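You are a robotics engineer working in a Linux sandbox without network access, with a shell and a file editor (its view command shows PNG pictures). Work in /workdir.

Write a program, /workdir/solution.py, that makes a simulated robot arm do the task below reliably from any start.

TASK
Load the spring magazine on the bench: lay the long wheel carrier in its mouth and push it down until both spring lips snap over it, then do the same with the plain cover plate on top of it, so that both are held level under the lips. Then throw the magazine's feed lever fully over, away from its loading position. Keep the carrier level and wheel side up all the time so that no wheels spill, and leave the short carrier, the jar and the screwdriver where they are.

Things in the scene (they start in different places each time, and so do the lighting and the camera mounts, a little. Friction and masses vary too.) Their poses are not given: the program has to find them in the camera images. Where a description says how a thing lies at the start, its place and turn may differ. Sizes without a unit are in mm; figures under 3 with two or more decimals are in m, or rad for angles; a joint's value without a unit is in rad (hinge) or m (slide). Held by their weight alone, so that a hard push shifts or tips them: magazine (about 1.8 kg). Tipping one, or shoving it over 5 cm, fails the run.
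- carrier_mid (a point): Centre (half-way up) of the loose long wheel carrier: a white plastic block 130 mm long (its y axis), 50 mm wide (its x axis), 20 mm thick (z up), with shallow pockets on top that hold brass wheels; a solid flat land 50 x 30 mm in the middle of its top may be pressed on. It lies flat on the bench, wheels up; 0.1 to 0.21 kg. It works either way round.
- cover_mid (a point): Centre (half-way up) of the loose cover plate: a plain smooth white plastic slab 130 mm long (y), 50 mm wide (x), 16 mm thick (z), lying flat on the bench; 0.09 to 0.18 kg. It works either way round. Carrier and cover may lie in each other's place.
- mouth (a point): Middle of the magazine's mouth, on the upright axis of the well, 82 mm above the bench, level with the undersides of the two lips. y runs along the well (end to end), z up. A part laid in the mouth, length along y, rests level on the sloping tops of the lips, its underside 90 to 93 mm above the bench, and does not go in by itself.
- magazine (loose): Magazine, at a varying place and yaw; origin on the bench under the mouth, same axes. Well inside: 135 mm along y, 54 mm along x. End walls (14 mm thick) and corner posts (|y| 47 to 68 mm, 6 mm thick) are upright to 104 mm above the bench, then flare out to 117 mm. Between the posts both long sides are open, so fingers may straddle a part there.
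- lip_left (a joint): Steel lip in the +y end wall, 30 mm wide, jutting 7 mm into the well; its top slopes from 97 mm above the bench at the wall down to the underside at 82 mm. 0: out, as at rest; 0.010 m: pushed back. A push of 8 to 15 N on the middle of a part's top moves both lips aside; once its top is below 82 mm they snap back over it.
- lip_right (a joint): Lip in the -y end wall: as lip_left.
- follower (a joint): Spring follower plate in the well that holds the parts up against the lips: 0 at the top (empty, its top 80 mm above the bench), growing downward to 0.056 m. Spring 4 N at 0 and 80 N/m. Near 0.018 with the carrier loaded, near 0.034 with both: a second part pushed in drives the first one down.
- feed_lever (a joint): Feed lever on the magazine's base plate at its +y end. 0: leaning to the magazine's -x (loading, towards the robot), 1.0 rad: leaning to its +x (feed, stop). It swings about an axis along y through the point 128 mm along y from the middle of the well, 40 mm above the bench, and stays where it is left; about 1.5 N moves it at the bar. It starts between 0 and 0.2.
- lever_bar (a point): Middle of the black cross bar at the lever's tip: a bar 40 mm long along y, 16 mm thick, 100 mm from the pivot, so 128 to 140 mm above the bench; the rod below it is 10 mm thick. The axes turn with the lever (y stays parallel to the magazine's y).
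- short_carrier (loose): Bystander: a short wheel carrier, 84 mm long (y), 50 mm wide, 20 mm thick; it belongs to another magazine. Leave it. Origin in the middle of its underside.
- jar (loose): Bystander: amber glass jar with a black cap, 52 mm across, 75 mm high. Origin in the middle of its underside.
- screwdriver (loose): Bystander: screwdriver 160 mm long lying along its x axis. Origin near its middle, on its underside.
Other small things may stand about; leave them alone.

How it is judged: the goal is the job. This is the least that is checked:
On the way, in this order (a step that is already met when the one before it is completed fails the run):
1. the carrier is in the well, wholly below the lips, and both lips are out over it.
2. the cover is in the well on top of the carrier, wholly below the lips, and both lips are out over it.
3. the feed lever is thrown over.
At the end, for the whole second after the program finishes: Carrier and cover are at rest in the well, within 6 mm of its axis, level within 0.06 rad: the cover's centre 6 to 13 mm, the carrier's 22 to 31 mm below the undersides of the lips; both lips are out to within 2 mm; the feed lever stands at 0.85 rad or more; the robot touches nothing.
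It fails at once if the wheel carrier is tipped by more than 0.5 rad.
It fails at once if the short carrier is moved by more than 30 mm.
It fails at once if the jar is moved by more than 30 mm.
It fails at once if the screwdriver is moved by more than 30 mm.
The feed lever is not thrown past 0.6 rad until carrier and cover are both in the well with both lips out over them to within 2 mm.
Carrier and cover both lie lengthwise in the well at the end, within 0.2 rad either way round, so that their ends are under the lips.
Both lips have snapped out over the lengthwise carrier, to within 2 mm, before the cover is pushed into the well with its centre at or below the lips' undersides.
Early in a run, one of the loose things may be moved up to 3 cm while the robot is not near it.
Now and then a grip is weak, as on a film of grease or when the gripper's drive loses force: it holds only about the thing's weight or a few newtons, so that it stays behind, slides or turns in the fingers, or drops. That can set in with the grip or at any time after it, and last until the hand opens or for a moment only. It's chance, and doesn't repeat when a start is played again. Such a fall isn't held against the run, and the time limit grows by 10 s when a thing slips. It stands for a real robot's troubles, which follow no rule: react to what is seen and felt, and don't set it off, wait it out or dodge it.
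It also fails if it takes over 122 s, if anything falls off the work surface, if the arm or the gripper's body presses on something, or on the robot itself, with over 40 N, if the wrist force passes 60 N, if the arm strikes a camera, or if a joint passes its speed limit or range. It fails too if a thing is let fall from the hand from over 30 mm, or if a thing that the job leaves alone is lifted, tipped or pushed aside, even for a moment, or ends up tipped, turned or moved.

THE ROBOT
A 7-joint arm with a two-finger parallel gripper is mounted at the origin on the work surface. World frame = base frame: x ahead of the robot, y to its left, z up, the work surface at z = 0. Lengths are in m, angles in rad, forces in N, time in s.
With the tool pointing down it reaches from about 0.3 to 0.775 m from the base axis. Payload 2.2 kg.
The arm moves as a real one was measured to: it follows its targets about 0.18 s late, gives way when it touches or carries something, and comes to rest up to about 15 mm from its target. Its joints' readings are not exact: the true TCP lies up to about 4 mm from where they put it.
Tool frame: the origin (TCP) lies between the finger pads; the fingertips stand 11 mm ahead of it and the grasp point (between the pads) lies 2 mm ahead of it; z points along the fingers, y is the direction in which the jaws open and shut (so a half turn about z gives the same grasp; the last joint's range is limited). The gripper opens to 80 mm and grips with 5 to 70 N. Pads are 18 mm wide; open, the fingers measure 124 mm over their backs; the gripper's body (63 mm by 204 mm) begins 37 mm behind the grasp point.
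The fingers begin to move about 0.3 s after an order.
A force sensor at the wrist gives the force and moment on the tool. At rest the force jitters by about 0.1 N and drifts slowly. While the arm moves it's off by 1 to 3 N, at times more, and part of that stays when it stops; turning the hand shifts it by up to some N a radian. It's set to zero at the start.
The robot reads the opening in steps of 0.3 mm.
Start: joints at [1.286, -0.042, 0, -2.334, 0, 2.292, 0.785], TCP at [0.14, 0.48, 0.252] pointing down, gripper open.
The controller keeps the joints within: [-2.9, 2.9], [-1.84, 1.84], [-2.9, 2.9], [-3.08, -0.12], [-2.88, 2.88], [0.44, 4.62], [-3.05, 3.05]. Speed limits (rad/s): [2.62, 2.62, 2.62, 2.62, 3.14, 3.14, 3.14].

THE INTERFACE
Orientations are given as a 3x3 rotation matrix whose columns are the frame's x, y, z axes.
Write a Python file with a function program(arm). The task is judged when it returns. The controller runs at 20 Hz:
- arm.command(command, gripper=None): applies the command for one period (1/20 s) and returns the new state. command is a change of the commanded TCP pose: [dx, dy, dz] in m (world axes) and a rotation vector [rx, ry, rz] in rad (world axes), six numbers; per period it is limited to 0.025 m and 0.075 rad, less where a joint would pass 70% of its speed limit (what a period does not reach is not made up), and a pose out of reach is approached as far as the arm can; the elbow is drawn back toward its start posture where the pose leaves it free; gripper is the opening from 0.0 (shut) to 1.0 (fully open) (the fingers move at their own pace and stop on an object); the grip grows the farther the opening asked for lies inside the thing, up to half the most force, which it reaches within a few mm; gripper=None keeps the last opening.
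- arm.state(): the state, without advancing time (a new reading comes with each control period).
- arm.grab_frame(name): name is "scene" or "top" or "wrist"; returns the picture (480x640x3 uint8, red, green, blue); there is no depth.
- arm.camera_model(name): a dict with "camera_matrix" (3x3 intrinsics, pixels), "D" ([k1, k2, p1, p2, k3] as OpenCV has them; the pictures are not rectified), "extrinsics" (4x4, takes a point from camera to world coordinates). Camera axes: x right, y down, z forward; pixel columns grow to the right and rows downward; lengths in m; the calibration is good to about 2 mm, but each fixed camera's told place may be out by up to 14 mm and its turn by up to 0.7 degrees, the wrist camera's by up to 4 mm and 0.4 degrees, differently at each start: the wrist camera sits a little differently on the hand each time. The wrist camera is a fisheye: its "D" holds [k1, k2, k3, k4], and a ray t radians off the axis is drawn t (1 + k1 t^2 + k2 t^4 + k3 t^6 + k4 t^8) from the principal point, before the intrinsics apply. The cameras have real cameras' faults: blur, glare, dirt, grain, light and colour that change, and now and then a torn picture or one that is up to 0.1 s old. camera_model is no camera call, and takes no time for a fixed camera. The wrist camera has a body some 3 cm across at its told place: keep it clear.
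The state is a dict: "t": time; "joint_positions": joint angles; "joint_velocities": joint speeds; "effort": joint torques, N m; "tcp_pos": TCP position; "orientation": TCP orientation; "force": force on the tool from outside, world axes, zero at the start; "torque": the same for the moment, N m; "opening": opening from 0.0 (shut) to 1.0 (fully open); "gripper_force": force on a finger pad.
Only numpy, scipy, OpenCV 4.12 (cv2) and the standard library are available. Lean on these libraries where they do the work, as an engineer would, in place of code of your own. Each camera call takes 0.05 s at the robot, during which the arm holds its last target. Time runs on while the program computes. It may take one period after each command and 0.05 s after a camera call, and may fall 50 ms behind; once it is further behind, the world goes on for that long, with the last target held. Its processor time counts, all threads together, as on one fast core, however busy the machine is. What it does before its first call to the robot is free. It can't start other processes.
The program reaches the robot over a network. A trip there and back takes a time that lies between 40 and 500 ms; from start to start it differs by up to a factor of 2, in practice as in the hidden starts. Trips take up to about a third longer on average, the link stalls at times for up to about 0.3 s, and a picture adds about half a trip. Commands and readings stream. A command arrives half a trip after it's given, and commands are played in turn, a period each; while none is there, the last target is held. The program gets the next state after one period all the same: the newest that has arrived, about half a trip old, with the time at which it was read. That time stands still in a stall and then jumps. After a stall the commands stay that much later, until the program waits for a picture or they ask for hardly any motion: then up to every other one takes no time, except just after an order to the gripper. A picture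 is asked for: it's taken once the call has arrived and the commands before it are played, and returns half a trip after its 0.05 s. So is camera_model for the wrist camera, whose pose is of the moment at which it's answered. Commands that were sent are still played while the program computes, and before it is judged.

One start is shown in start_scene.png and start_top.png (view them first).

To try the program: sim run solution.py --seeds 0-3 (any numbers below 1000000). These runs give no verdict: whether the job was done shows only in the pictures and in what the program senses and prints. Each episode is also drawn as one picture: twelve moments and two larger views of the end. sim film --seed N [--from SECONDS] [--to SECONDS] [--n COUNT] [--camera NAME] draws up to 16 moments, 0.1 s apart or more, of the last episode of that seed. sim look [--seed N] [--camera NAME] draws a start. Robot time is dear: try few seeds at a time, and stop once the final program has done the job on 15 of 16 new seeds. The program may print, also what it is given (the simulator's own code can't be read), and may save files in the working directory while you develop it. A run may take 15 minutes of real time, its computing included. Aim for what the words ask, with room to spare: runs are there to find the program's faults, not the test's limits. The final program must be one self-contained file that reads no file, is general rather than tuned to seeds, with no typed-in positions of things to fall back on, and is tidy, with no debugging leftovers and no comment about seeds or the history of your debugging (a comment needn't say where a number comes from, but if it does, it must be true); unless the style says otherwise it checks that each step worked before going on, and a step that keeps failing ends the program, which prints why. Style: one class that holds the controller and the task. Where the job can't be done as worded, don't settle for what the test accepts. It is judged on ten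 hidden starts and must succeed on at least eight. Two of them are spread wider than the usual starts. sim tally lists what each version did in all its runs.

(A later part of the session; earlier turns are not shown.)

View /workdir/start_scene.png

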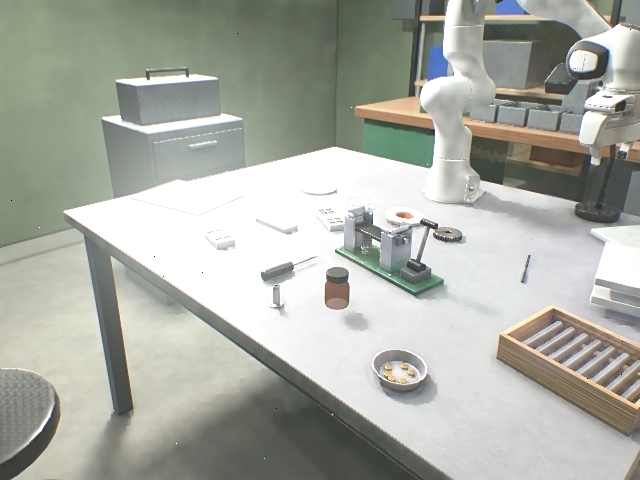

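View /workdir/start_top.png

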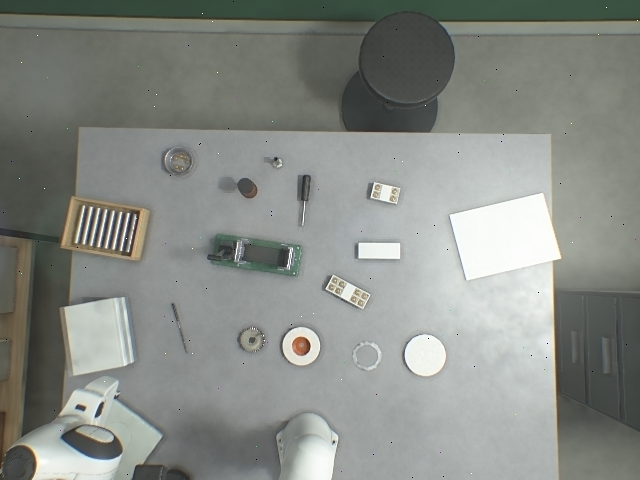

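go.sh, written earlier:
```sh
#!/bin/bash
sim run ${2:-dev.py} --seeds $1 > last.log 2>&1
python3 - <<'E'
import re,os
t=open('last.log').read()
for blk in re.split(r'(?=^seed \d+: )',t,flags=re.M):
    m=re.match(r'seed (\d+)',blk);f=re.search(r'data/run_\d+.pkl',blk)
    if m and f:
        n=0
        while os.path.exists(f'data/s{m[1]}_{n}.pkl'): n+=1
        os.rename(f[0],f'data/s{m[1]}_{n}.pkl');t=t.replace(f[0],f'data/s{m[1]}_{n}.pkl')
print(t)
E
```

```bash
cd /workdir && wc -l solution.py && cat -n solution.py | sed -n 1,420p
```

```bash
cd /workdir && cat -n solution.py | sed -n 420,1100p
```

```bash
cd /workdir && cat devtail.py go.sh probe_tail.py obs.py replay.py; ls; sim tally
```

```text
858 solution.py
     1	"""Load the spring magazine with the wheel carrier and the cover, then throw its feed lever.
     2	
     3	Everything is found with the wrist camera.  A survey picture gives rough places; close pictures,
     4	to which the things' known edges are fitted, give exact ones.  Each part is laid in the mouth,
     5	let go, and pushed under the lips with the shut fingers.  Lengths are in m, angles in rad.
     6	
     7	A "frame" is a 4x4 matrix; a "place" is the six arguments of pose() that make one.
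     8	"""
     9	from types import SimpleNamespace
    10	
    11	import cv2
    12	import numpy as np
    13	from scipy.optimize import least_squares
    14	from scipy.spatial.transform import Rotation
    15	
    16	PERIOD = 0.05
    17	TRIES = 4
    18	
    19	# Parts.  A part's frame lies in the middle of its top, with y along its length.
    20	HALF_WIDTH, HALF_LENGTH = 0.025, 0.065
    21	THICKNESS = {"carrier": 0.020, "cover": 0.016}
    22	WHEELS = [(x, y) for y in (0.052, 0.028, -0.028, -0.052) for x in (-0.012, 0.012)]
    23	WHEEL_RADIUS, WHEEL_DEPTH = 0.0085, 0.004
    24	PART_WEIGHT = 1.4
    25	
    26	# Magazine, in its own frame.
    27	PLATE_HALF_WIDTH, PLATE_ENDS, PLATE_TOP = 0.0475, (-0.098, 0.170), 0.010
    28	LIP_UNDERSIDE, SEAT, FLARE_TOP = 0.082, 0.0915, 0.117   # SEAT: underside of a part on the lips
    29	# Footprints (middle y, half sizes) of the walls and posts, the lips' housings and the lever.
    30	TALL_PARTS = ((0.0, 0.038, 0.083), (0.0, 0.022, 0.100), (0.128, 0.058, 0.022))
    31	# A held part enters the well most freely 2 mm towards -x of where the pictures put the mouth.
    32	AIM_X = -0.002
    33	LEVER_Y, LEVER_PIVOT_Z, LEVER_LENGTH, LEVER_UPRIGHT = 0.128, 0.040, 0.100, 0.5
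    34	BAR_RADIUS, BAR_HALF_LENGTH = 0.008, 0.020
    35	
    36	# Hand.
    37	MAX_OPENING, FINGERTIP, PAD_HALF_WIDTH = 0.080, 0.011, 0.009
    38	BODY_HALF_SIZE, BODY_SPAN, CAMERA_RADIUS = (0.102, 0.0315), (0.035, 0.105), 0.018
    39	STRADDLE = 0.065                                    # opening with which a part is approached
    40	GRASP_HEIGHT = FINGERTIP + 0.003                    # of the TCP over a part's underside
    41	CARRY_HEIGHT = FLARE_TOP + 0.022 + GRASP_HEIGHT
    42	SAFE_HEIGHT = 0.185                                 # the fingertips pass over the lever
    43	# Outlines of the two open pads as the wrist camera sees them, in the tool frame, in mm.
    44	PAD_OUTLINES = (
    45	    ((0.7, -51.5, 0.1), (7.5, -49.3, 7.1), (6.1, -39.8, 8.6), (2.0, -39.5, 5.1),
    46	     (-1.0, -38.6, 2.5), (-4.6, -39.0, -1.3), (-4.9, -40.0, -1.9), (-9.4, -40.1, -7.0),
    47	     (-8.3, -47.8, -8.3)),
    48	    ((3.2, 52.9, -2.2), (8.3, 48.5, 6.0), (5.4, 40.9, 9.0), (2.8, 39.6, 7.7), (1.9, 40.1, 6.6),
    49	     (-1.5, 37.6, 5.0), (-5.1, 38.2, 1.0), (-6.0, 40.3, -1.3), (-7.4, 39.8, -2.6),
    50	     (-10.1, 40.9, -6.6), (-7.7, 47.2, -9.0)))
    51	
    52	# Arm: links as (a, d, alpha), and the stiffness and friction that make it stop short.
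    53	LINKS = ((0, 0.333, 0), (0, 0, -np.pi / 2), (0, 0.316, np.pi / 2), (0.0825, 0, np.pi / 2),
    54	         (-0.0825, 0.384, -np.pi / 2), (0, 0, np.pi / 2), (0.088, 0, np.pi / 2))
    55	JOINT_STIFFNESS = np.diag([40.0, 30, 50, 25, 35, 25, 10])
    56	TOOL_STIFFNESS = np.diag([400.0, 400, 400, 15, 15, 15])
    57	JOINT_FRICTION = np.array([0.55, 1.05, 0.55, 1.1, 0.9, 0.40, 0.5])
    58	JOINT_TOLERANCE = np.array([1.5, 1.5, 2, 1.5, 6, 3, 3]) / 1000
    59	YAW_RANGE = (-3.6, 2.05)    # of the hand, from the arm's bearing, that the last joint allows
    60	JOINT_STEP = 0.6 * PERIOD * np.array([2.62, 2.62, 2.62, 2.62, 3.14, 3.14, 3.14])
    61	
    62	# The bench within reach, as centre and half size, and hand positions that overlook it.
    63	WORK_AREA = ((0.52, -0.05), (0.26, 0.50))
    64	SURVEY_POINTS = ((0.48, -0.08, 0.34), (0.44, -0.26, 0.32), (0.54, 0.10, 0.34))
    65	
    66	
    67	def pose(x=0.0, y=0.0, z=0.0, yaw=0.0, pitch=0.0, roll=0.0):
    68	    """A frame, or a stack of them: pitch turns about its own x axis, roll about its own y axis."""
    69	    values = np.stack(np.broadcast_arrays(x, y, z, yaw, pitch, roll), -1).astype(float)
    70	    frame = np.broadcast_to(np.eye(4), values.shape[:-1] + (4, 4)).copy()
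    71	    frame[..., :3, :3] = Rotation.from_euler("ZXY", values[..., 3:]).as_matrix()
    72	    frame[..., :3, 3] = values[..., :3]
    73	    return frame
    74	
    75	
    76	def place_of(frame, near_yaw=0.0):
    77	    angles = Rotation.from_matrix(frame[:3, :3]).as_euler("ZXY")
    78	    angles[0] = near_yaw + (angles[0] - near_yaw + np.pi) % (2 * np.pi) - np.pi
    79	    return np.r_[frame[:3, 3], angles]
    80	
    81	
    82	def at_height(place, z):
    83	    return np.r_[place[:2], z, place[3:]]
    84	
    85	
    86	def transform(frame, points):
    87	    return points @ np.swapaxes(frame[..., :3, :3], -1, -2) + frame[..., None, :3, 3]
    88	
    89	
    90	def difference(frame, origin):
    91	    """Shift and rotation vector, in world axes, that take origin to frame."""
    92	    turn = Rotation.from_matrix(frame[:3, :3] @ origin[:3, :3].T).as_rotvec()
    93	    return np.r_[frame[:3, 3] - origin[:3, 3], turn]
    94	
    95	
    96	def displaced(frame, change):
    97	    moved = frame.copy()
    98	    moved[:3, :3] = Rotation.from_rotvec(change[3:]).as_matrix() @ frame[:3, :3]
    99	    moved[:3, 3] += change[:3]
   100	    return moved
   101	
   102	
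   103	def edge(start, end, outward, spacing=0.003):
   104	    """Samples of a straight edge, as rows of a point and the outward direction there."""
   105	    start, end = np.array(start, float), np.array(end, float)
   106	    count = max(1, round(np.linalg.norm(end - start) / spacing))
   107	    points = start + ((np.arange(count) + 0.5) / count)[:, None] * (end - start)
   108	    return np.hstack([points, np.tile(outward, (count, 1))])
   109	
   110	
   111	def long_edges(half_width, y0, y1, z=0.0):
   112	    return [edge((s * half_width, y0, z), (s * half_width, y1, z), (s, 0, 0)) for s in (-1, 1)]
   113	
   114	
   115	def end_edge(y, x0, x1, z=0.0):
   116	    """Both stretches x0 < |x| < x1 of an end edge."""
   117	    return np.vstack([edge((s * x0, y, z), (s * x1, y, z), (0, np.sign(y), 0), 0.002)
   118	                      for s in (-1, 1)])
   119	
   120	
   121	def wheel_rims(wheels):
   122	    angles = np.arange(16) * np.pi / 8
   123	    outward = np.c_[np.cos(angles), np.sin(angles), 0 * angles]
   124	    return [np.hstack([WHEEL_RADIUS * outward + (x, y, -WHEEL_DEPTH), outward]) for x, y in wheels]
   125	
   126	
   127	# The hand is steered by a frame at the TCP that is laid out like a held part's: z up, x across
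   128	# the jaws, y towards the wrist camera.  This is the tool frame within it, and its own inverse.
   129	TOOL = pose(yaw=np.pi / 2, pitch=np.pi)
   130	
   131	
   132	class MagazineLoader:
   133	    def __init__(self, arm):
   134	        self.arm = arm
   135	        model = arm.camera_model("wrist")
   136	        self.state = arm.state()
   137	        self.intrinsics = np.array(model["camera_matrix"], float)
   138	        self.distortion = np.array(model["D"], float)
   139	        self.mount = np.linalg.inv(self.hand()) @ np.array(model["extrinsics"])
   140	        self.goal = place_of(self.hand())   # where the hand is meant to be
   141	        self.target = self.hand()           # what the arm's controller has been told
   142	        self.lead = np.zeros(6)             # of the target over the goal
   143	        self.trim = np.zeros(6)             # part of the lead that is learnt while settling
   144	        self.load = np.zeros(3)             # force that the hand is meant to exert
   145	        self.magazine = None
   146	        self.magazine_checked = False       # whether its frame comes from a close picture
   147	        self.parts = {}                     # rough frames of parts on the bench
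   148	
   149	    # ------------------------------------------------------------------ motion
   150	
   151	    def hand(self):
   152	        tool = np.eye(4)
   153	        tool[:3, :3], tool[:3, 3] = self.state["orientation"], self.state["tcp_pos"]
   154	        return tool @ TOOL
   155	
   156	    def gap(self):
   157	        return difference(pose(*self.goal), self.hand())
   158	
   159	    def jacobian(self):
   160	        frame, columns = np.eye(4), []
   161	        for (a, d, alpha), q in zip(LINKS, self.state["joint_positions"]):
   162	            ca, sa, c, s = np.cos(alpha), np.sin(alpha), np.cos(q), np.sin(q)
   163	            frame = frame @ [[c, -s, 0, a], [s * ca, c * ca, -sa, -d * sa],
   164	                             [s * sa, c * sa, ca, d * ca], [0, 0, 0, 1]]
   165	            axis = frame[:3, 2]
   166	            columns.append(np.r_[np.cross(axis, self.state["tcp_pos"] - frame[:3, 3]), axis])
   167	        return np.array(columns).T
   168	
   169	    def step(self, opening=None, brake=False):
   170	        """One period: lead the goal by as much as the joints' friction and the load hold back.
   171	
   172	        With brake, the friction is left to stop the arm.
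   173	        """
   174	        jacobian = self.jacobian()
   175	        inverse = np.linalg.pinv(jacobian)
   176	        torque = jacobian[:3].T @ self.load
   177	        if not brake:
   178	            torque += JOINT_FRICTION * np.clip(inverse @ self.gap() / JOINT_TOLERANCE, -1, 1)
   179	        stiffness = JOINT_STIFFNESS + jacobian.T @ TOOL_STIFFNESS @ jacobian
   180	        self.lead += 0.5 * (jacobian @ np.linalg.solve(stiffness, torque) + self.trim - self.lead)
   181	        change = difference(displaced(pose(*self.goal), self.lead), self.target)
   182	        change /= max(1, np.linalg.norm(change[:3]) / 0.0245, np.linalg.norm(change[3:]) / 0.074,
   183	                      np.max(np.abs(inverse @ change) / JOINT_STEP))
   184	        self.target = displaced(self.target, change)
   185	        self.state = self.arm.command(change, None if opening is None else opening / MAX_OPENING)
   186	
   187	    def move(self, *places, speed=0.42):
   188	        """Take the goal through places, rounding the corners."""
   189	        origin = self.goal
   190	        legs = np.diff([origin, *places], axis=0)
   191	        length, angle = np.linalg.norm(legs[:, :3], axis=1), np.linalg.norm(legs[:, 3:], axis=1)
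   192	        durations = PERIOD + np.max([1.5 * length / speed, np.sqrt(7 * length), 1.2 * angle,
   193	                                     np.sqrt(1.5 * angle)], axis=0)
   194	        overlaps = 0.3 * np.minimum(durations[:-1], durations[1:])
   195	        starts = np.r_[0, np.cumsum(durations[:-1] - overlaps)]
   196	        for t in np.arange(PERIOD, starts[-1] + durations[-1] + PERIOD, PERIOD):
   197	            u = np.clip((t - starts) / durations, 0, 1)
   198	            self.goal = origin + (u * u * (3 - 2 * u)) @ legs
   199	            self.trim *= 0.9
   200	            self.step()
   201	
   202	    def hand_speed(self):
   203	        """Speed of the TCP, plus what the hand's turning moves a point 0.2 m away."""
   204	        twist = self.jacobian() @ self.state["joint_velocities"]
   205	        return np.linalg.norm(twist[:3]) + 0.2 * np.linalg.norm(twist[3:])
   206	
   207	    def near_goal(self, tolerance, axes=(1, 1, 1)):
   208	        gap = self.gap()
   209	        return (np.linalg.norm(gap[:3] * axes) < tolerance
   210	                and np.linalg.norm(gap[3:]) < 8 * tolerance)
   211	
   212	    def settle(self, tolerance=0.0015, timeout=2.5, axes=(1, 1, 1)):
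   213	        """Wait until the hand is still and within tolerance of its goal along the given axes."""
   214	        for _ in range(round(timeout / PERIOD)):
   215	            if self.hand_speed() < 0.015 and self.near_goal(tolerance, axes):
   216	                return True
   217	            if self.hand_speed() < 0.006 and self.near_goal(0.008):
   218	                self.trim += 0.06 * self.gap() * np.r_[axes, 1, 1, 1]
   219	            self.step()
   220	        return False
   221	
   222	    def opening(self):
   223	        return self.state["opening"] * MAX_OPENING
   224	
   225	    def wait_for(self, condition, timeout):
   226	        for _ in range(round(timeout / PERIOD)):
   227	            if condition():
   228	                return True
   229	            self.step()
   230	        return condition()
   231	
   232	    # ---------------------------------------------------------------- pictures
   233	
   234	    def look(self):
   235	        """Stop the hand near its goal and take a wrist picture."""
   236	        self.wait_for(lambda: self.near_goal(0.008), 2.0)
   237	        for _ in range(TRIES):
   238	            for _ in range(7):
   239	                self.step(brake=True)
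   240	            picture = self.arm.grab_frame("wrist")
   241	            self.state = self.arm.state()
   242	            if self.hand_speed() < 0.009:
   243	                break
   244	        return self.make_view(picture, self.hand())
   245	
   246	    @staticmethod
   247	    def make_view(picture, hand):
   248	        """Split a picture into logarithmic channels, whose steps do not depend on the light."""
   249	        smooth = cv2.GaussianBlur(picture.astype(np.float32), (0, 0), 0.7)
   250	        level = np.median(smooth[40:320:4, 120:520:4], axis=(0, 1)) + 1
   251	        red, green, blue = cv2.split(cv2.log(smooth / level + 0.05))
   252	        view = SimpleNamespace(hand=hand, bright=(red + green + blue) / 3,
   253	                               green=2 * green - red - blue, brass=red - blue)
   254	        view.colour = cv2.merge([view.bright, view.green / 2, view.brass])
   255	        return view
   256	
   257	    def project(self, view, points):
   258	        local = transform(np.linalg.inv(view.hand @ self.mount), points.reshape(-1, 3))
   259	        rays = local[:, :2] / np.maximum(local[:, 2:], 1e-3)
   260	        pixels = cv2.fisheye.distortPoints(rays[None], self.intrinsics, self.distortion)
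   261	        return pixels.reshape(points.shape[:-1] + (2,))
   262	
   263	    @staticmethod
   264	    def sample(image, pixels):
   265	        return cv2.remap(image, pixels.astype(np.float32), None, cv2.INTER_LINEAR,
   266	                         borderMode=cv2.BORDER_REPLICATE)
   267	
   268	    def drop(self, image, inner, outer):
   269	        """Fall of a channel from inner to outer pixels.
   270	
   271	        For the colour image it is the size of any step, with a rise in brightness counting less.
   272	        """
   273	        fall = self.sample(image, inner) - self.sample(image, outer)
   274	        if image.ndim == 2:
   275	            return fall
   276	        fall[..., 0] = np.maximum(fall[..., 0], -0.3 * fall[..., 0])
   277	        return np.linalg.norm(fall, axis=-1)
   278	
   279	    def search_bench(self, view, kind, centre, half_size, cell=0.003):
   280	        """Best frame for the "magazine", "carrier" or "cover" in an area, and its score 0..1."""
   281	        if kind == "magazine":
   282	            image, height, half_x, (y0, y1) = view.green, PLATE_TOP, PLATE_HALF_WIDTH, PLATE_ENDS
   283	        else:
   284	            image, height, half_x = view.bright, THICKNESS[kind], HALF_WIDTH
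   285	            y0, y1 = -HALF_LENGTH, HALF_LENGTH
   286	        rim = int(np.hypot(half_x, y1) / cell) + 2
   287	        rows, cols = (int(h / cell) for h in half_size)
   288	        xs = centre[0] + cell * np.arange(-rows - rim, rows + rim + 1)
   289	        ys = centre[1] + cell * np.arange(-cols - rim, cols + rim + 1)
   290	        plane = np.stack(np.meshgrid(xs, ys, height, indexing="ij"), -1)[:, :, 0]
   291	        pixels = self.project(view, plane)
   292	        slope_x, slope_y = np.gradient(cv2.GaussianBlur(self.sample(image, pixels), (0, 0), 0.7))
   293	        brass = self.sample(view.brass, pixels)
   294	        wheel = np.tanh((cv2.GaussianBlur(brass, (0, 0), 0.004 / cell)
   295	                         - cv2.GaussianBlur(brass, (0, 0), 0.020 / cell)) / 0.08)
   296	        busy = np.tanh(cv2.blur(np.hypot(slope_x, slope_y), (3, 3)) / 0.1)
   297	
   298	        best, best_score = None, -np.inf
   299	        for yaw in np.radians(np.arange(-90, 90, 3 if kind == "magazine" else 4)):
   300	            c, s = float(np.cos(yaw)), float(np.sin(yaw))
   301	
   302	            def mean(field, offsets):
   303	                total = np.zeros((2 * rows + 1, 2 * cols + 1), np.float32)
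   304	                for x, y in offsets:
   305	                    i, j = rim + round((c * x - s * y) / cell), rim + round((s * x + c * y) / cell)
   306	                    total += field[i:i + 2 * rows + 1, j:j + 2 * cols + 1]
   307	                return total / len(offsets)
   308	
   309	            across = np.tanh((c * slope_x + s * slope_y) / 0.04)
   310	            along = np.tanh((c * slope_y - s * slope_x) / 0.04)
   311	            sides = [-k * mean(across, [(k * half_x, y) for y in np.linspace(y0, y1, 12)[1:-1]])
   312	                     for k in (-1, 1)]
   313	            ends = [-k * mean(along, [(x * half_x, y) for x in (-0.8, -0.4, 0.4, 0.8)])
   314	                    for k, y in ((-1, y0), (1, y1))]
   315	            score = (sides[0] + sides[1] + np.minimum(*sides)
   316	                     + np.maximum(*ends) + 0.5 * np.minimum(*ends)) / 4.5
   317	            if kind == "carrier":
   318	                score = 0.3 * score + 0.7 * mean(wheel, WHEELS)
   319	            elif kind == "cover":
   320	                score -= 0.5 * mean(busy, WHEELS)
   321	            i, j = np.unravel_index(score.argmax(), score.shape)
   322	            if score[i, j] > best_score:
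   323	                z = 0.0 if kind == "magazine" else height
   324	                best, best_score = pose(xs[rim + i], ys[rim + j], z, yaw), score[i, j]
   325	        return best, best_score
   326	
   327	    def search(self, view, image, edges, frame_of, grids, reach=0.0015, contrast=0.2):
   328	        """Of all combinations in grids, the best arguments of frame_of, and their score 0..1."""
   329	        trials = np.stack(np.meshgrid(*grids), -1).reshape(-1, len(grids))
   330	        frames = frame_of(*trials.T)
   331	        score = 0
   332	        for samples in edges:
   333	            samples = samples[::max(1, len(samples) // 8)]
   334	            inner, outer = (self.project(view, transform(frames, samples[:, :3] + k * samples[:, 3:]))
   335	                            for k in (-reach, reach))
   336	            score = score + np.tanh(self.drop(image, inner, outer) / contrast).mean(1) / len(edges)
   337	        return trials[score.argmax()], score.max()
   338	
   339	    def fit(self, view, image, edges, frame_of, start, spread):
   340	        """Refine the arguments of frame_of until the edges lie on the picture's.
   341	
   342	        Returns the arguments and, for each edge, the share of it that was found in the picture.
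   343	        """
   344	        start, spread = np.array(start, float), np.array(spread, float)
   345	        points, outward = np.hsplit(np.vstack(edges), 2)
   346	        tangent = np.cross(outward, (0, 0, 1.0))
   347	
   348	        def pixels_at(change, shift=0):
   349	            return self.project(view, transform(frame_of(*(start + change * spread)), points + shift))
   350	
   351	        def distance(change):
   352	            return ((pixels_at(change) - pixels) * normal).sum(1) - offsets[peak]
   353	
   354	        change = np.zeros(len(start))
   355	        for radius in (4.0, 2.5):
   356	            pixels, ahead, outside = (pixels_at(change, 0.001 * d) for d in (0, tangent, outward))
   357	            normal = (ahead - pixels)[:, ::-1] * (1, -1)
   358	            normal *= (np.sign((normal * (outside - pixels)).sum(1))
   359	                       / np.linalg.norm(normal, axis=1))[:, None]
   360	            offsets = np.arange(-radius, radius + 0.01, 0.125)
   361	            fall = self.drop(image, *(pixels[:, None] + (offsets[:, None] + k) * normal[:, None]
   362	                                      for k in (-0.75, 0.75)))
   363	            peak = fall.argmax(1)
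   364	            seen = (fall.max(1) > 0.025) & (peak > 0) & (peak < len(offsets) - 1)
   365	            change = least_squares(lambda u: np.r_[distance(u)[seen], 0.5 * u], change,
   366	                                   loss="cauchy", f_scale=0.6, ftol=1e-4, max_nfev=12).x
   367	        agrees = seen & (np.abs(distance(change)) < 1.2)
   368	        splits = np.cumsum([len(e) for e in edges])[:-1]
   369	        return start + change * spread, np.array([a.mean() for a in np.split(agrees, splits)])
   370	
   371	    def calibrate_mount(self, view):
   372	        """Correct the camera's place on the hand by where it sees the open pads."""
   373	        edges = []
   374	        for outline, sense in zip(PAD_OUTLINES, (1, -1)):
   375	            corners = transform(TOOL, np.array(outline) / 1000)
   376	            samples = []
   377	            for a, b in zip(corners[:-1], corners[1:]):
   378	                darker = sense * np.cross(b - a, self.mount[:3, 3] - a)
   379	                samples.append(edge(a, b, darker / np.linalg.norm(darker), 0.001))
   380	            edges += np.array_split(np.vstack(samples), 6)
   381	        shift = np.zeros(3)
   382	        for span, count in ((0.005, 11), (0.001, 9)):
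   383	            shift, score = self.search(
   384	                view, view.bright, edges, lambda *d: view.hand @ pose(*d),
   385	                [s + np.linspace(-span, span, count) for s in shift], 0.0006, 0.5)
   386	        self.note("mount", view, view.hand @ pose(*shift), edges, score, shift)
   387	        if score > 0.45:
   388	            self.mount[:3, 3] -= shift
   389	
   390	    def locate_magazine(self, view, span):
   391	        """Update the magazine's frame from its base plate, seen from over the mouth."""
   392	        def frame_of(x, y, yaw, z=0.0):
   393	            return self.magazine @ pose(x, y + LEVER_Y, z, yaw) @ pose(y=-LEVER_Y)
   394	
   395	        edges = (long_edges(PLATE_HALF_WIDTH, 0.098, PLATE_ENDS[1] - 0.003, PLATE_TOP)
   396	                 + [end_edge(PLATE_ENDS[1], 0, PLATE_HALF_WIDTH - 0.003, PLATE_TOP)])
   397	        beside_well = long_edges(PLATE_HALF_WIDTH, -0.060, 0.015, PLATE_TOP)[:1]
   398	        shifts = np.linspace(-span, span, 2 * round(span / 0.003) + 1)
   399	        rough, score = self.search(view, view.green, edges, frame_of,
   400	                                   [shifts, shifts, np.linspace(-4 * span, 4 * span, 9)], 0.002)
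   401	        values, share = self.fit(view, view.green, edges + beside_well, frame_of, np.r_[rough, 0],
   402	                                 (0.005, 0.005, 0.02, 0.001))
   403	        self.note("magazine", view, frame_of(*values), edges + beside_well, score, share, values)
   404	        if share[:3].min() < 0.3 or share[:3].mean() < 0.55:
   405	            return False
   406	        self.magazine, self.magazine_checked = frame_of(*values), True
   407	        return True
   408	
   409	    def part_on_bench(self, view, name, guess):
   410	        """Exact frame of a part that lies near guess, or None."""
   411	        rough, score = self.search_bench(view, name, guess[:2, 3], (0.05, 0.05), 0.002)
   412	        if name == "carrier":
   413	            image, edges = view.brass, wheel_rims(WHEELS)
   414	        else:
   415	            image = view.bright
   416	            edges = (long_edges(HALF_WIDTH, -0.06, 0.06)
   417	                     + [end_edge(y, 0, 0.022) for y in (-HALF_LENGTH, HALF_LENGTH)])
   418	        values, share = self.fit(view, image, edges, lambda *d: rough @ pose(*d), [0] * 4,
   419	                                 (0.005, 0.005, 0.002, 0.05))
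   420	        self.note("bench", view, rough @ pose(*values), edges, score, share)
```

```text
   420	        self.note("bench", view, rough @ pose(*values), edges, score, share)
   421	        found = score > 0.65 and np.mean(share > 0.45) >= 0.75
   422	        return rough @ pose(*values) if found else None
   423	
   424	    def part_in_hand(self, view, name, expected):
   425	        """Frame of the held part within the hand's: as expected, unless it is seen elsewhere."""
   426	        def frame_of(x, y, sink, pitch):
   427	            return view.hand @ pose(pitch=pitch) @ pose(x, y, -sink) @ expected
   428	
   429	        if name == "carrier":
   430	            image, edges = view.brass, wheel_rims(WHEELS[:4])
   431	        else:
   432	            image = view.colour
   433	            edges = (long_edges(HALF_WIDTH, 0.012, 0.060)
   434	                     + [end_edge(HALF_LENGTH, 0, 0.020, 0.002 - THICKNESS[name])])
   435	        _, unmoved_score = self.search(view, image, edges, frame_of, [
   436	            (-0.001, 0, 0.001), np.linspace(-0.003, 0.003, 7), np.linspace(-0.003, 0.003, 5),
   437	            (-0.02, 0, 0.02)], 0.0008, 0.1)
   438	        rough, score = self.search(view, image, edges, frame_of, [
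   439	            (0,), np.linspace(-0.009, 0.009, 13), np.arange(-0.006, 0.015, 0.0015),
   440	            np.linspace(-0.5, 0.5, 41)], 0.0008, 0.1)
   441	        values, share = self.fit(view, image, edges, frame_of, rough, (0.001, 0.002, 0.003, 0.03))
   442	        self.note("hand", view, frame_of(*values), edges, unmoved_score, score, share, values)
   443	        # The plain cover's edges are faint in the hand's shadow, so a slip has to be evident.
   444	        if share.mean() > 0.65 and (name == "carrier" or score > unmoved_score + 0.12):
   445	            return np.linalg.inv(view.hand) @ frame_of(*values)
   446	        return expected
   447	
   448	    def part_on_magazine(self, view, name):
   449	        """Place of a part in the magazine's frame: in the well, propped on its rim, or None."""
   450	        def frame_of(*place):
   451	            return self.magazine @ pose(*place)
   452	
   453	        def match(edges, place_from, grids, reach):
   454	            rough, score = self.search(view, image, edges, lambda *v: frame_of(*place_from(*v)),
   455	                                       grids, reach)
   456	            place, share = self.fit(view, image, edges, frame_of, np.r_[place_from(*rough), 0],
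   457	                                    (0.003, 0.003, 0.005, 0.03, 0.05, 0.01))
   458	            self.note("mag-part", view, frame_of(*place), edges, score, share, place)
   459	            return place if score > 0.45 and min(*share[:2], share.mean()) > 0.55 else None
   460	
   461	        def propped(x, y, yaw, slope):
   462	            z = FLARE_TOP + THICKNESS[name] - (0.078 - np.abs(y)) * np.tan(slope)
   463	            return x, y, z, yaw, slope * np.sign(y)
   464	
   465	        if name == "carrier":
   466	            image, sides, ends = view.brass, wheel_rims(WHEELS), []
   467	        else:
   468	            # In the well the lips and their shadows hide the cover's ends.
   469	            image, sides = view.colour, long_edges(HALF_WIDTH, -0.035, 0.045)
   470	            ends = [end_edge(y, 0, 0.022) for y in (-HALF_LENGTH, HALF_LENGTH)]
   471	        place = match(sides, lambda *v: v, [
   472	            np.linspace(-0.003, 0.003, 5), (0,) if ends else (-0.002, 0, 0.002),
   473	            np.arange(0.076, 0.122, 0.002), (-0.02, 0, 0.02), np.linspace(-0.2, 0.2, 11)], 0.001)
   474	        if place is not None and self.lies_in_mouth(name, place):
   475	            return place
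   476	        return match(sides + ends, propped, [
   477	            np.linspace(-0.012, 0.012, 9), np.linspace(-0.03, 0.03, 20),
   478	            np.linspace(-0.2, 0.2, 11), np.linspace(0, 0.45, 7)], 0.002)
   479	
   480	    @staticmethod
   481	    def lies_in_mouth(name, place):
   482	        x, y, top, yaw, pitch, _ = place
   483	        high_end = top - THICKNESS[name] + HALF_LENGTH * abs(pitch)
   484	        return high_end < FLARE_TOP - 0.004 and np.hypot(x, y) < 0.01 and abs(yaw) < 0.1
   485	
   486	    def carrier_lies_bare(self, view):
   487	        shifts = (-0.002, 0, 0.002)
   488	        _, score = self.search(view, view.brass, wheel_rims(WHEELS),
   489	                               lambda x, y: self.magazine @ pose(x, y, LIP_UNDERSIDE), [shifts] * 2)
   490	        return score > 0.5
   491	
   492	    def obstacles(self, view, part):
   493	        """Points on the bench around a part where something white, black or green begins."""
   494	        u, v = np.meshgrid(np.arange(-0.12, 0.12, 0.002), np.arange(-0.14, 0.14, 0.002))
   495	        points = transform(part, np.stack([u, v, 0 * u], -1))
   496	        pixels = self.project(view, points)
   497	        bright, green = self.sample(view.bright, pixels), self.sample(view.green, pixels)
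   498	        window = np.ones((3, 3), np.uint8)
   499	        high, low = cv2.dilate(bright, window), cv2.erode(bright, window)
   500	        bench = np.median(bright)
   501	        found = (high - low > 0.22) & ((high > bench + 0.2) | (low < bench - 1.0))
   502	        found |= cv2.morphologyEx(green, cv2.MORPH_GRADIENT, window) > 0.15
   503	        own = (np.abs(u) < HALF_WIDTH + 0.007) & (np.abs(v) < HALF_LENGTH + 0.007)
   504	        return points[found & ~own]
   505	
   506	    def lever_angle(self, view):
   507	        """The lever's angle as its black bar shows it, or None."""
   508	        def frame_of(angle, y=0.0):
   509	            return self.magazine @ pose(*self.bar_centre(angle)) @ pose(y=y)
   510	
   511	        edges = (long_edges(BAR_RADIUS, -BAR_HALF_LENGTH, BAR_HALF_LENGTH)
   512	                 + [end_edge(y, 0, 0.005) for y in (-BAR_HALF_LENGTH, BAR_HALF_LENGTH)])
   513	        (angle, y), score = self.search(view, -view.bright, edges, frame_of, [
   514	            np.arange(-0.1, 1.1, 0.01), np.linspace(-0.004, 0.004, 5)], 0.002, 0.3)
   515	        self.note("lever", view, frame_of(angle, y), edges, score, angle, y)
   516	        return angle if score > 0.5 else None
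   517	
   518	    @staticmethod
   519	    def bar_centre(angle):
   520	        lean = angle - LEVER_UPRIGHT
   521	        return LEVER_LENGTH * np.sin(lean), LEVER_Y, LEVER_PIVOT_Z + LEVER_LENGTH * np.cos(lean)
   522	
   523	    def note(self, *args):
   524	        pass
   525	
   526	    # -------------------------------------------------------------------- task
   527	
   528	    def over_magazine(self, **place):
   529	        return place_of(self.magazine @ pose(**place))
   530	
   531	    def clearance(self, place):
   532	        """Room between the magazine's tall parts and the hand's (body, camera); < 0 if none."""
   533	        body = np.stack(np.meshgrid(*(np.linspace(-h, h, 11) for h in BODY_HALF_SIZE), BODY_SPAN), -1)
   534	        points = transform(np.linalg.inv(self.magazine) @ pose(*place),
   535	                           np.vstack([body.reshape(-1, 3), self.mount[:3, 3]]))
   536	        beyond = np.array([np.abs(points[:, :2] - (0, y)) - half for y, *half in TALL_PARTS])
   537	        room = (np.linalg.norm(np.maximum(beyond, 0), axis=2) + np.minimum(beyond.max(2), 0)).min(0)
   538	        return np.array([room[:-1].min(), room[-1] - CAMERA_RADIUS])
   539	
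   540	    def grasp_place(self, part, lean=0.0):
   541	        """Of the two ways round to grasp a part, the one with less turning that keeps clear.
   542	
   543	        With lean, the hand is pitched about the jaws' axis, towards the part's -y end.
   544	        """
   545	        x, y, _, yaw, _, _ = place_of(part)
   546	        z = GRASP_HEIGHT + PAD_HALF_WIDTH * abs(lean)
   547	        options = [np.array([x, y, z, yaw + k * np.pi, (-1) ** k * lean, 0]) for k in (-1, 0, 1)]
   548	        options = [p for p in options if YAW_RANGE[0] < p[3] - np.arctan2(y, x) < YAW_RANGE[1]]
   549	        return min(options, key=lambda p: abs(p[3]) + 0.3 * abs(p[3] - self.goal[3])
   550	                   + 200 * max(0, 0.03 - self.clearance(p)[1]))
   551	
   552	    def holding(self):
   553	        return abs(self.opening() - 2 * HALF_WIDTH) < 0.004
   554	
   555	    def open_to(self, opening):
   556	        self.step(opening)
   557	        self.wait_for(lambda: abs(self.opening() - opening) < 0.006, 2.5)
   558	
   559	    def travel(self, place):
   560	        """Go to a place, passing over everything on the way."""
   561	        route = [at_height(self.goal, SAFE_HEIGHT)] if self.goal[2] < SAFE_HEIGHT else []
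   562	        if place[2] < SAFE_HEIGHT:
   563	            route.append(at_height(place, SAFE_HEIGHT))
   564	        self.move(*route, place)
   565	
   566	    def survey(self, kinds):
   567	        """Look over the bench, from several points if need be, until all kinds are found."""
   568	        missing = list(kinds)
   569	        for point in SURVEY_POINTS:
   570	            self.step(MAX_OPENING)
   571	            self.travel(np.r_[point, -np.pi / 2, 0, 0])
   572	            view = self.look()
   573	            if self.magazine is None:
   574	                self.calibrate_mount(view)
   575	            for kind in list(missing):
   576	                frame, score = self.search_bench(view, kind, *WORK_AREA)
   577	                self.note("survey " + kind, view, frame, long_edges(0.025, -0.065, 0.065), score)
   578	                if kind == "magazine" and score > 0.3:
   579	                    self.magazine = frame
   580	                elif score > 0.62:
   581	                    self.parts[kind] = frame
   582	                else:
   583	                    continue
   584	                missing.remove(kind)
   585	            if not missing:
   586	                return True
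   587	        return False
   588	
   589	    def find_on_bench(self, name):
   590	        """Hover over a part on the bench and return its exact frame, or None."""
   591	        for _ in range(2):
   592	            if name not in self.parts and not self.survey([name]):
   593	                return None
   594	            guess = self.parts.pop(name)
   595	            self.step(STRADDLE)
   596	            if not self.magazine_checked and self.clearance(self.grasp_place(guess)).min() < 0.04:
   597	                self.travel(self.over_magazine(z=SAFE_HEIGHT))
   598	                self.view_mouth(0.039)
   599	            grasp = self.grasp_place(guess)
   600	            for back, height in ((0.02, 0.12), (0.07, 0.14)):
   601	                spot = at_height(place_of(pose(*grasp) @ pose(y=-back), grasp[3]), height)
   602	                self.travel(spot)
   603	                part = self.part_on_bench(self.look(), name, guess)
   604	                if part is not None:
   605	                    return part
   606	        return None
   607	
   608	    def grasp(self, place):
   609	        """Lower the open hand to a place and grip.  If that fails, rise again and return False."""
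   610	        self.move(at_height(place, place[2] + 0.035), speed=0.15)
   611	        self.settle(0.003, axes=(1, 1, 0))
   612	        if self.gap()[2] > -0.012:
   613	            self.move(place, speed=0.06)
   614	            self.settle(0.002, 1.5)
   615	        if self.gap()[2] < -0.007:
   616	            print("the hand is blocked on its way down")
   617	            self.magazine_checked = False
   618	        else:
   619	            for _ in range(2):
   620	                self.step(2 * HALF_WIDTH - 0.012)
   621	                if self.wait_for(lambda: self.state["gripper_force"] > 20, 2.0) and self.holding():
   622	                    return True
   623	                print("no firm grip; opening the hand")
   624	                self.release()
   625	        self.move(at_height(place, SAFE_HEIGHT))
   626	        return False
   627	
   628	    def release(self):
   629	        self.open_to(STRADDLE)
   630	        self.load = np.zeros(3)
   631	
   632	    def clutter(self, part, frame, half_size):
   633	        """Share of a patch of bench around a frame on which something other than part shows."""
   634	        u, v = np.meshgrid(*(np.arange(-h, h, 0.003) for h in half_size))
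   635	        points = transform(frame, np.c_[u.ravel(), v.ravel(), 0 * u.ravel()]) * (1, 1, 0)
   636	        own = np.abs(transform(np.linalg.inv(part), points)[:, :2])
   637	        other = (own > (HALF_WIDTH + 0.012, HALF_LENGTH + 0.012)).any(1)
   638	        pixels = self.project(self.overview, points[None] + (0, 0, 0.01))
   639	        steps = [self.sample(self.overview.colour, pixels + d)
   640	                 - self.sample(self.overview.colour, pixels - d) for d in ((1, 0), (0, 1))]
   641	        return np.mean(other & (np.linalg.norm(np.concatenate(steps, -1)[0], axis=-1) > 0.12))
   642	
   643	    def make_room(self, name, part):
   644	        """Grip a part off its middle and slide it to free bench, away from the magazine."""
   645	        def grip_cost(option):
   646	            offset, lean = option
   647	            frame = part @ pose(y=offset)
   648	            return (-100 * min(self.clearance(self.grasp_place(frame, lean)).min(), 0.012)
   649	                    + 3 * self.clutter(part, frame, (0.055, 0.015)) + 4 * abs(offset) + abs(lean))
   650	
   651	        def shift_cost(shift):
   652	            frame = pose(*shift) @ part
   653	            room = min(self.clearance(self.grasp_place(frame)).min() - 0.022,
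   654	                       self.clearance(grip + np.r_[shift, 0, 0, 0, 0]).min() - 0.008)
   655	            return (-100 * min(room, 0) + 10 * self.clutter(part, frame, (0.052, 0.075))
   656	                    + 4 * np.linalg.norm(shift))
   657	
   658	        offset, lean = min(((offset, lean) for offset in np.linspace(-0.05, 0.05, 11)
   659	                            for lean in (0, -0.4 * np.sign(offset))), key=grip_cost)
   660	        grip = self.grasp_place(part @ pose(y=offset), lean)
   661	        shift = min(((r * np.cos(a), r * np.sin(a)) for r in (0.02, 0.03, 0.045, 0.06)
   662	                     for a in np.arange(12) * np.pi / 6), key=shift_cost)
   663	        print(f"the {name} lies too near the magazine; sliding it away")
   664	        self.note("room", None, None, None, offset, lean, *shift, *self.clearance(grip))
   665	        self.travel(at_height(grip, 0.13))
   666	        if self.grasp(grip):
   667	            self.move(grip + np.r_[shift, 0, 0, 0, 0], speed=0.06)
   668	            self.settle(0.005, 1.0)
   669	            self.release()
   670	            self.move(at_height(self.goal, 0.12), speed=0.2)
   671	            part = pose(*shift) @ part
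   672	        self.parts[name] = part
   673	
   674	    def view_mouth(self, span):
   675	        """From over the mouth, update the magazine's frame and return the view."""
   676	        for attempt in range(TRIES):
   677	            before, view = self.magazine, self.look()
   678	            if not self.locate_magazine(view, span):
   679	                span = min(2 * span + 0.01, 0.06)
   680	                self.move(self.over_magazine(x=0.01 * (-1) ** attempt, z=SAFE_HEIGHT))
   681	            elif np.linalg.norm((self.magazine - before)[:2, 3]) > 0.015:
   682	                self.move(self.over_magazine(z=self.goal[2] - self.magazine[2, 3]))
   683	            else:
   684	                return view
   685	        raise RuntimeError("the magazine cannot be made out from above")
   686	
   687	    def lay_in_mouth(self, name, held):
   688	        """Lower the held part onto the lips and let go.  False if it is still in the hand."""
   689	        def hand_place(underside, x=0.0, y=0.0):
   690	            pitch = place_of(held)[4]
   691	            part = pose(AIM_X + x, y, underside + THICKNESS[name],
   692	                        pitch=pitch - np.clip(pitch, -0.25, 0.25))
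   693	            return place_of(self.magazine @ part @ np.linalg.inv(held))
   694	
   695	        def seated():
   696	            return self.hand()[2, 3] < hand_place(SEAT)[2] + 0.006
   697	
   698	        for _ in range(2):
   699	            view = self.view_mouth(0.039)
   700	            if not self.holding():
   701	                print(f"the {name} has slipped out of the fingers")
   702	                break
   703	            held = self.part_in_hand(view, name, held)
   704	            self.move(hand_place(FLARE_TOP + 0.008), speed=0.08)
   705	            self.settle(timeout=1.5, axes=(1, 1, 0))
   706	            self.move(hand_place(SEAT), speed=0.045)
   707	            if not self.wait_for(seated, 1.0):
   708	                print(f"the {name} has caught on the rim of the well; feeling for the way in")
   709	                for u in np.linspace(0, 1, 70):
   710	                    radius, angle = 0.003 + 0.005 * u, 4 * np.pi * u
   711	                    self.goal = hand_place(SEAT + 0.003, -radius * np.cos(angle), radius * np.sin(angle))
   712	                    self.step()
   713	                    if seated():
   714	                        break
   715	                self.move(hand_place(SEAT))
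   716	            if self.wait_for(seated, 0.6):
   717	                break
   718	            self.move(self.over_magazine(z=CARRY_HEIGHT), speed=0.1)
   719	        else:
   720	            return False
   721	        self.release()
   722	        return True
   723	
   724	    def put_back(self, place):
   725	        """Set the held part down on the bench, where it settles flat."""
   726	        self.travel(at_height(place, 0.06))
   727	        self.move(place, speed=0.05)
   728	        self.settle(0.004, 1.5)
   729	        self.release()
   730	        self.move(at_height(place, 0.12))
   731	
   732	    def inspect(self, name):
   733	        """Rise over the mouth and return the part's place on the magazine, or None."""
   734	        hover = self.over_magazine(z=CARRY_HEIGHT)
   735	        if np.linalg.norm(hover[:2] - self.goal[:2]) > 0.05:
   736	            self.travel(hover)
   737	        else:
   738	            self.move(at_height(self.goal, hover[2]), hover, speed=0.15)
   739	        self.open_to(MAX_OPENING)
   740	        for x, y in ((0, 0), (0.015, -0.015), (0.008, 0.012)):
   741	            if x:
   742	                self.move(self.over_magazine(x=x, y=y, z=SAFE_HEIGHT - 0.01))
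   743	            view = self.view_mouth(0.006)
   744	            if name == "cover" and self.carrier_lies_bare(view):
   745	                return None
   746	            place = self.part_on_magazine(view, name)
   747	            if place is not None:
   748	                return place
   749	        return None
   750	
   751	    def press(self, top):
   752	        """With the shut fingers, push the middle of a part's top to well below the lips."""
   753	        self.open_to(0.0)
   754	        self.move(self.over_magazine(x=AIM_X, z=top + FINGERTIP + 0.007), speed=0.08)
   755	        self.settle(axes=(1, 1, 0))
   756	        bottom = self.over_magazine(x=AIM_X, z=LIP_UNDERSIDE - 0.009 + FINGERTIP)
   757	        idle = self.state["force"][2]
   758	        for _ in range(round(6 / PERIOD)):
   759	            if self.hand()[2, 3] < bottom[2] + 0.004 or self.state["force"][2] - idle > 28:
   760	                break
   761	            self.goal = at_height(bottom, max(bottom[2], self.goal[2] - 0.035 * PERIOD))
   762	            if self.goal[2] == bottom[2]:
   763	                self.load[2] = max(-22, self.load[2] - 6 * PERIOD)
   764	            self.step()
   765	        self.load = np.zeros(3)
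   766	
   767	    def load_part(self, name):
   768	        """Work on a part, going by where it is seen to be, until the lips hold it."""
   769	        place = None        # of the part on the magazine; None while it is elsewhere
   770	        origin = None       # of the hand when it took the part from the bench
   771	        for _ in range(2 * TRIES):
   772	            if place is None:
   773	                part = self.find_on_bench(name)
   774	                if part is None:
   775	                    place = None if origin is None else self.inspect(name)
   776	                    if place is None:
   777	                        raise RuntimeError(f"the {name} cannot be found")
   778	                    continue
   779	                grasp = origin = self.grasp_place(part)
   780	                self.note("clearance", None, None, None, self.clearance(grasp))
   781	                if self.clearance(grasp).min() < 0.008:
   782	                    self.make_room(name, part)
   783	                    continue
   784	                self.parts[name] = part
   785	                if abs(grasp[3] - self.goal[3]) > 1:
   786	                    self.travel(at_height(grasp, 0.12))
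   787	            elif self.lies_in_mouth(name, place):
   788	                self.press(max(place[2], SEAT + THICKNESS[name]))
   789	                place = self.inspect(name)
   790	                if place is not None and place[2] < LIP_UNDERSIDE + 0.005:
   791	                    return
   792	                print(f"the {name} is not seen under the lips")
   793	                continue
   794	            else:
   795	                print(f"the {name} lies askew on the magazine; taking it again")
   796	                part = self.magazine @ pose(*place)
   797	                grasp = place_of(part @ pose(z=GRASP_HEIGHT - THICKNESS[name]))
   798	                grasp[4:] = np.clip(place[4], -0.2, 0.2), 0
   799	                self.step(STRADDLE)
   800	
   801	            if not self.grasp(grasp):
   802	                place = None if place is None else self.inspect(name)
   803	                continue
   804	            self.parts.pop(name, None)
   805	            _, y, z, _, pitch, _ = place_of(np.linalg.inv(self.hand()) @ part)
   806	            self.load = np.array([0, 0, PART_WEIGHT])
   807	            height = CARRY_HEIGHT if place is None else SAFE_HEIGHT
   808	            self.move(at_height(grasp, height), self.over_magazine(z=height))
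   809	            if self.lay_in_mouth(name, pose(0, y, z, 0, pitch)):
   810	                place = self.inspect(name)
   811	            else:
   812	                self.put_back(origin)
   813	                self.parts[name], place = pose(*origin), None
   814	        raise RuntimeError(f"the {name} does not go under the lips")
   815	
   816	    def throw_lever(self):
   817	        """Push the lever's bar along its arc to the stop with the edge of the shut fingers."""
   818	        def behind(angle, gap=0.0):
   819	            x, y, z = self.bar_centre(angle)
   820	            return self.over_magazine(x=x - BAR_RADIUS - PAD_HALF_WIDTH - gap, y=y,
   821	                                      z=z - BAR_RADIUS + FINGERTIP, yaw=-np.pi / 2)
   822	
   823	        overlook = at_height(behind(0, 0.015), SAFE_HEIGHT)
   824	        self.step(0.0)
   825	        self.travel(overlook)
   826	        for _ in range(TRIES - 1):
   827	            self.move(behind(0, 0.015), speed=0.1)
   828	            self.settle(0.003)
   829	            self.move(behind(0))
   830	            self.load = 1.5 * self.magazine[:3, 0]
   831	            for angle in np.linspace(0, 1, 40):
   832	                self.goal = behind(angle)
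   833	                self.step()
   834	            self.move(behind(1, -0.003))
   835	            self.settle(0.003, 1.2)
   836	            self.load = np.zeros(3)
   837	            self.move(behind(1, 0.025), overlook, speed=0.25)
   838	            angle = self.lever_angle(self.look())
   839	            if angle is not None and angle > 0.92:
   840	                return
   841	        raise RuntimeError("the feed lever is not seen at its stop")
   842	
   843	    def run(self):
   844	        try:
   845	            self.survey(["magazine", *THICKNESS])
   846	            if self.magazine is None:
   847	                raise RuntimeError("the magazine cannot be found")
   848	            for name in THICKNESS:
   849	                self.load_part(name)
   850	                print(f"the {name} is under the lips")
   851	            self.throw_lever()
   852	            print("the feed lever is thrown; done")
   853	        except RuntimeError as reason:
   854	            print(f"giving up: {reason}")
   855	
   856	
   857	def program(arm):
   858	    MagazineLoader(arm).run()
```

```text

# ---- development wrapper
import sys, pickle, time, traceback
np.set_printoptions(precision=4,suppress=True,linewidth=200)
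class Dev(MagazineLoader):
    mark=''
    def __init__(self,arm):
        self.calls=[];self.log=[];self.shots=[];self.notes=[]
        super().__init__(arm)
    def step(self,*a,**k):
        r=super().step(*a,**k)
        f=sys._getframe(1)
        while f.f_code.co_name in ('move','settle','wait_for','travel','open_to','step'): f=f.f_back
        self.mark=f.f_code.co_name
        self.log.append((self.mark,self.goal.copy(),place_of(self.target,self.goal[3]),place_of(self.hand(),self.goal[3]),dict(self.state)))
        return r
    def make_view(self,picture,hand):
        v=MagazineLoader.make_view(picture,hand);v.index=len(self.shots)
        self.shots.append(dict(picture=picture,hand=hand,mount=self.mount.copy(),state=dict(self.state),magazine=None if self.magazine is None else self.magazine.copy(),mark=self.mark))
        return v
    def note(self,what,view,frame,edges,*info):
        if view is None: return print(what,np.round(info,3))
        print('%6.1f #%d'%(self.state['t'],view.index),what,place_of(frame)[:4],*[np.round(i,4) for i in info])
        self.notes.append((what,view.index,frame,np.vstack(edges),self.project(view,transform(frame,np.vstack(edges)[:,:3]))))
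    def record(self,fn,view,args):
        self.calls.append((fn,view.index,args,None if self.magazine is None else self.magazine.copy(),self.mount.copy()))
for _fn in ('locate_magazine','part_on_bench','part_in_hand','part_on_magazine','lever_angle','calibrate_mount'):
    def _w(self,view,*a,_fn=_fn):
        self.record(_fn,view,a);return getattr(MagazineLoader,_fn)(self,view,*a)
    setattr(Dev,_fn,_w)
def program(arm):
    d=Dev(arm)
    try: d.run()
    except Exception: print(traceback.format_exc())
    finally:
        name='data/run_%d.pkl'%int(time.time()*1000%1e8);print(name)
        pickle.dump(dict(calls=d.calls,log=d.log,shots=d.shots,notes=d.notes,K=d.intrinsics,D=d.distortion,mount=d.mount),open(name,'wb'))
#!/bin/bash
sim run ${2:-dev.py} --seeds $1 > last.log 2>&1
python3 - <<'E'
import re,os
t=open('last.log').read()
for blk in re.split(r'(?=^seed \d+: )',t,flags=re.M):
    m=re.match(r'seed (\d+)',blk);f=re.search(r'data/run_\d+.pkl',blk)
    if m and f:
        n=0
        while os.path.exists(f'data/s{m[1]}_{n}.pkl'): n+=1
        os.rename(f[0],f'data/s{m[1]}_{n}.pkl');t=t.replace(f[0],f'data/s{m[1]}_{n}.pkl')
print(t)
E

def _lay(self,name,held):
    view=self.view_mouth(0.039);held=self.part_in_hand(view,name,held)
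    hp=lambda u,x,y: place_of(self.magazine@pose(x,y,u+THICKNESS[name])@np.linalg.inv(held))
    M=self.magazine.copy()
    self.move(hp(0.135,0,0));self.move(hp(0.119,0,0),speed=0.05);self.settle(axes=(1,1,0));self.locate_magazine(self.look(),0.006);self.magazine=M
    R=M[:3,:3]
    for x,y in [(0,0)]+[(k*.001,0) for k in (-5,-3.5,-2.5,-1.5,1,2,3.5,5)]+[(-.001,k*.001) for k in (-6,-4,-2.5,-1.5,1.5,2.5,4,6)]:
        self.move(hp(0.121,x,y),speed=0.1);self.settle(0.001,1.2,axes=(1,1,0));F0=self.state['force'];T0=self.state['torque']
        n=len(self.log)
        self.move(hp(0.093,x,y),speed=0.04);self.wait_for(lambda:False,0.8)
        P=[(place_of(np.linalg.inv(M)@pose(*l[3])@held)-[0,0,THICKNESS[name],0,0,0])*1e3 for l in self.log[n:]]
        i=np.argmin([abs(p[2]-108) for p in P])
        print('probe %4.1f %4.1f'%(x*1e3,y*1e3),'at108',np.round(P[i][[0,1,3]],1),'end',np.round(P[-1],1),'F',np.round((self.state['force']-F0)@R,1),'T',np.round((self.state['torque']-T0)@R,2))
        if self.state['t']>112: break
        self.move(hp(0.121,x,y),speed=0.1)
    self.move(hp(0.135,0,0));self.part_in_hand(self.look(),name,held)
    raise RuntimeError('probe done')
Dev.lay_in_mouth=_lay
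from util import *
import solution as S,os
o=[]
for f in sorted(glob.glob('data/s[0-9]*_*.pkl')):
    d=pickle.load(open(f,'rb'))
    L=S.MagazineLoader.__new__(S.MagazineLoader);L.intrinsics=d['K'];L.distortion=d['D'];L.mount=d['mount']
    if 's13_0' in f or 's31_0' in f or 's31_1' in f or 's18_1' in f: continue
    for n in d['notes']:
        if n[0]!='bench':continue
        sh=d['shots'][n[1]];v=L.make_view(sh['picture'],sh['hand']);P=n[2];O=L.obstacles(v,P)
        q=S.transform(np.linalg.inv(P),O);c=((np.abs(q[:,0])<.05)&(np.abs(q[:,1])<.013)).sum()
        m=dict(extrinsics=sh['hand']@d['mount'],camera_matrix=d['K'],D=d['D'])
        r=rect(sh['picture'],m,P[:2,3],S.yaw_of(P) if 0 else S.place_of(P)[3],P[2,3],.12,.14,.001)[...,::-1];r=np.clip(r*(120/np.median(r)),0,255).astype(np.uint8).copy()
        for a in q: r[int(120-a[0]*1e3)%240,int(140-a[1]*1e3)%280]=(0,0,255)
        cv2.putText(r,'%s %d'%(f[5:-4],c),(5,20),0,.6,(0,255,255),2);o.append(r)
o=o[-42:]
while len(o)%7:o.append(o[0]*0)
cv2.imwrite('m.png',np.vstack([np.hstack(o[i:i+7]) for i in range(0,len(o),7)]))
from util import *
import solution as S,sys,time
np.set_printoptions(precision=3)
which=sys.argv[1].split(',')
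for f in sys.argv[2:]:
    d=pickle.load(open(f'data/{f}.pkl','rb'))
    L=S.MagazineLoader.__new__(S.MagazineLoader);L.intrinsics=d['K'];L.distortion=d['D'];L.goal=np.zeros(6)
    out=[];L.note=lambda w,v,fr,e,*i:out.append(' '.join(str(np.round(x,4)) for x in i))
    if 'survey' in which:
        L.mount=d['mount'];v=L.make_view(d['shots'][0]['picture'],d['shots'][0]['hand']);r=[]
        for k in ('magazine','carrier','cover'):
            P,sc=L.search_bench(v,k,*S.WORK_AREA);w=S.SimpleNamespace(**vars(v))
            E=S.transform(P,np.array([[-1,-1,0],[1,-1,0],[1,1,0],[-1,1,0]])*((.07,.19,0) if k=='magazine' else (.035,.075,0)))
            m=np.zeros((480,640),np.uint8);cv2.fillConvexPoly(m,L.project(v,E).astype(np.int32),1)
            pic=cv2.inpaint(d['shots'][0]['picture'],cv2.dilate(m,np.ones((7,7))),3,cv2.INPAINT_TELEA)
            r.append('%s %.2f null %.2f'%(k,sc,L.search_bench(L.make_view(pic,v.hand),k,*S.WORK_AREA)[1]))
        print(f,*r)
    for fn,i,args,M,mount in d.get('calls',[]):
        if fn not in which: continue
        L.magazine=M;L.mount=mount.copy();out.clear();t=time.process_time()
        r=getattr(L,fn)(L.make_view(d['shots'][i]['picture'],d['shots'][i]['hand']),*args)
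        print(f,i,fn,[a for a in args if isinstance(a,str)],r is not None and r is not False,' | '.join(out),'%.2fs'%(time.process_time()-t))
bundle.py
bundle2.py
cal2.py
crop.py
data
dev.py
dev2.py
devtail.py
ex1.py
ex2.log
ex2.py
geo.py
go.sh
grav.npy
id1.py
id2.py
kin.py
last.log
lg.py
m.png
m2.png
motion1.py
o.txt
obs.py
padcal.py
pics
probe_tail.py
replay.py
show.py
solution.py
start_scene.png
start_top.png
stats.npy
stats.py
t1.py
tm.py
tops
tq.py
util.py
v1.py
v2.py
v3.py
vision_part.py
version 1, ex1.py: 1 runs, on seeds 1; peak wrist force 2 N, highest fall 0 mm, largest shift of a thing to be left alone 0 mm
version 2, ex2.py: 8 runs, on seeds 7,9,11,13,18,21-22,25; peak wrist force 3 N, highest fall 0 mm, largest shift of a thing to be left alone 0 mm
version 3, dev.py: 1 runs, on seeds 13; peak wrist force 19 N, highest fall 3 mm, largest shift of a thing to be left alone 0 mm
version 4, dev.py: 1 runs, on seeds 13; peak wrist force 12 N, highest fall 3 mm, largest shift of a thing to be left alone 0 mm
version 5, dev.py: 4 runs, on seeds 7,9,18,25; peak wrist force 11 N, highest fall 3 mm, largest shift of a thing to be left alone 0 mm
version 6, dev.py: 4 runs, on seeds 31,39,45,72; peak wrist force 20 N, highest fall 0 mm, largest shift of a thing to be left alone 0 mm
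version 7, dev2.py: 2 runs, on seeds 18,31; peak wrist force 11 N, highest fall 0 mm, largest shift of a thing to be left alone 0 mm
version 8, dev.py: 4 runs, on seeds 11,21,31,47; peak wrist force 9 N, highest fall 0 mm, largest shift of a thing to be left alone 0 mm
The program as it stands hasn't run.
```

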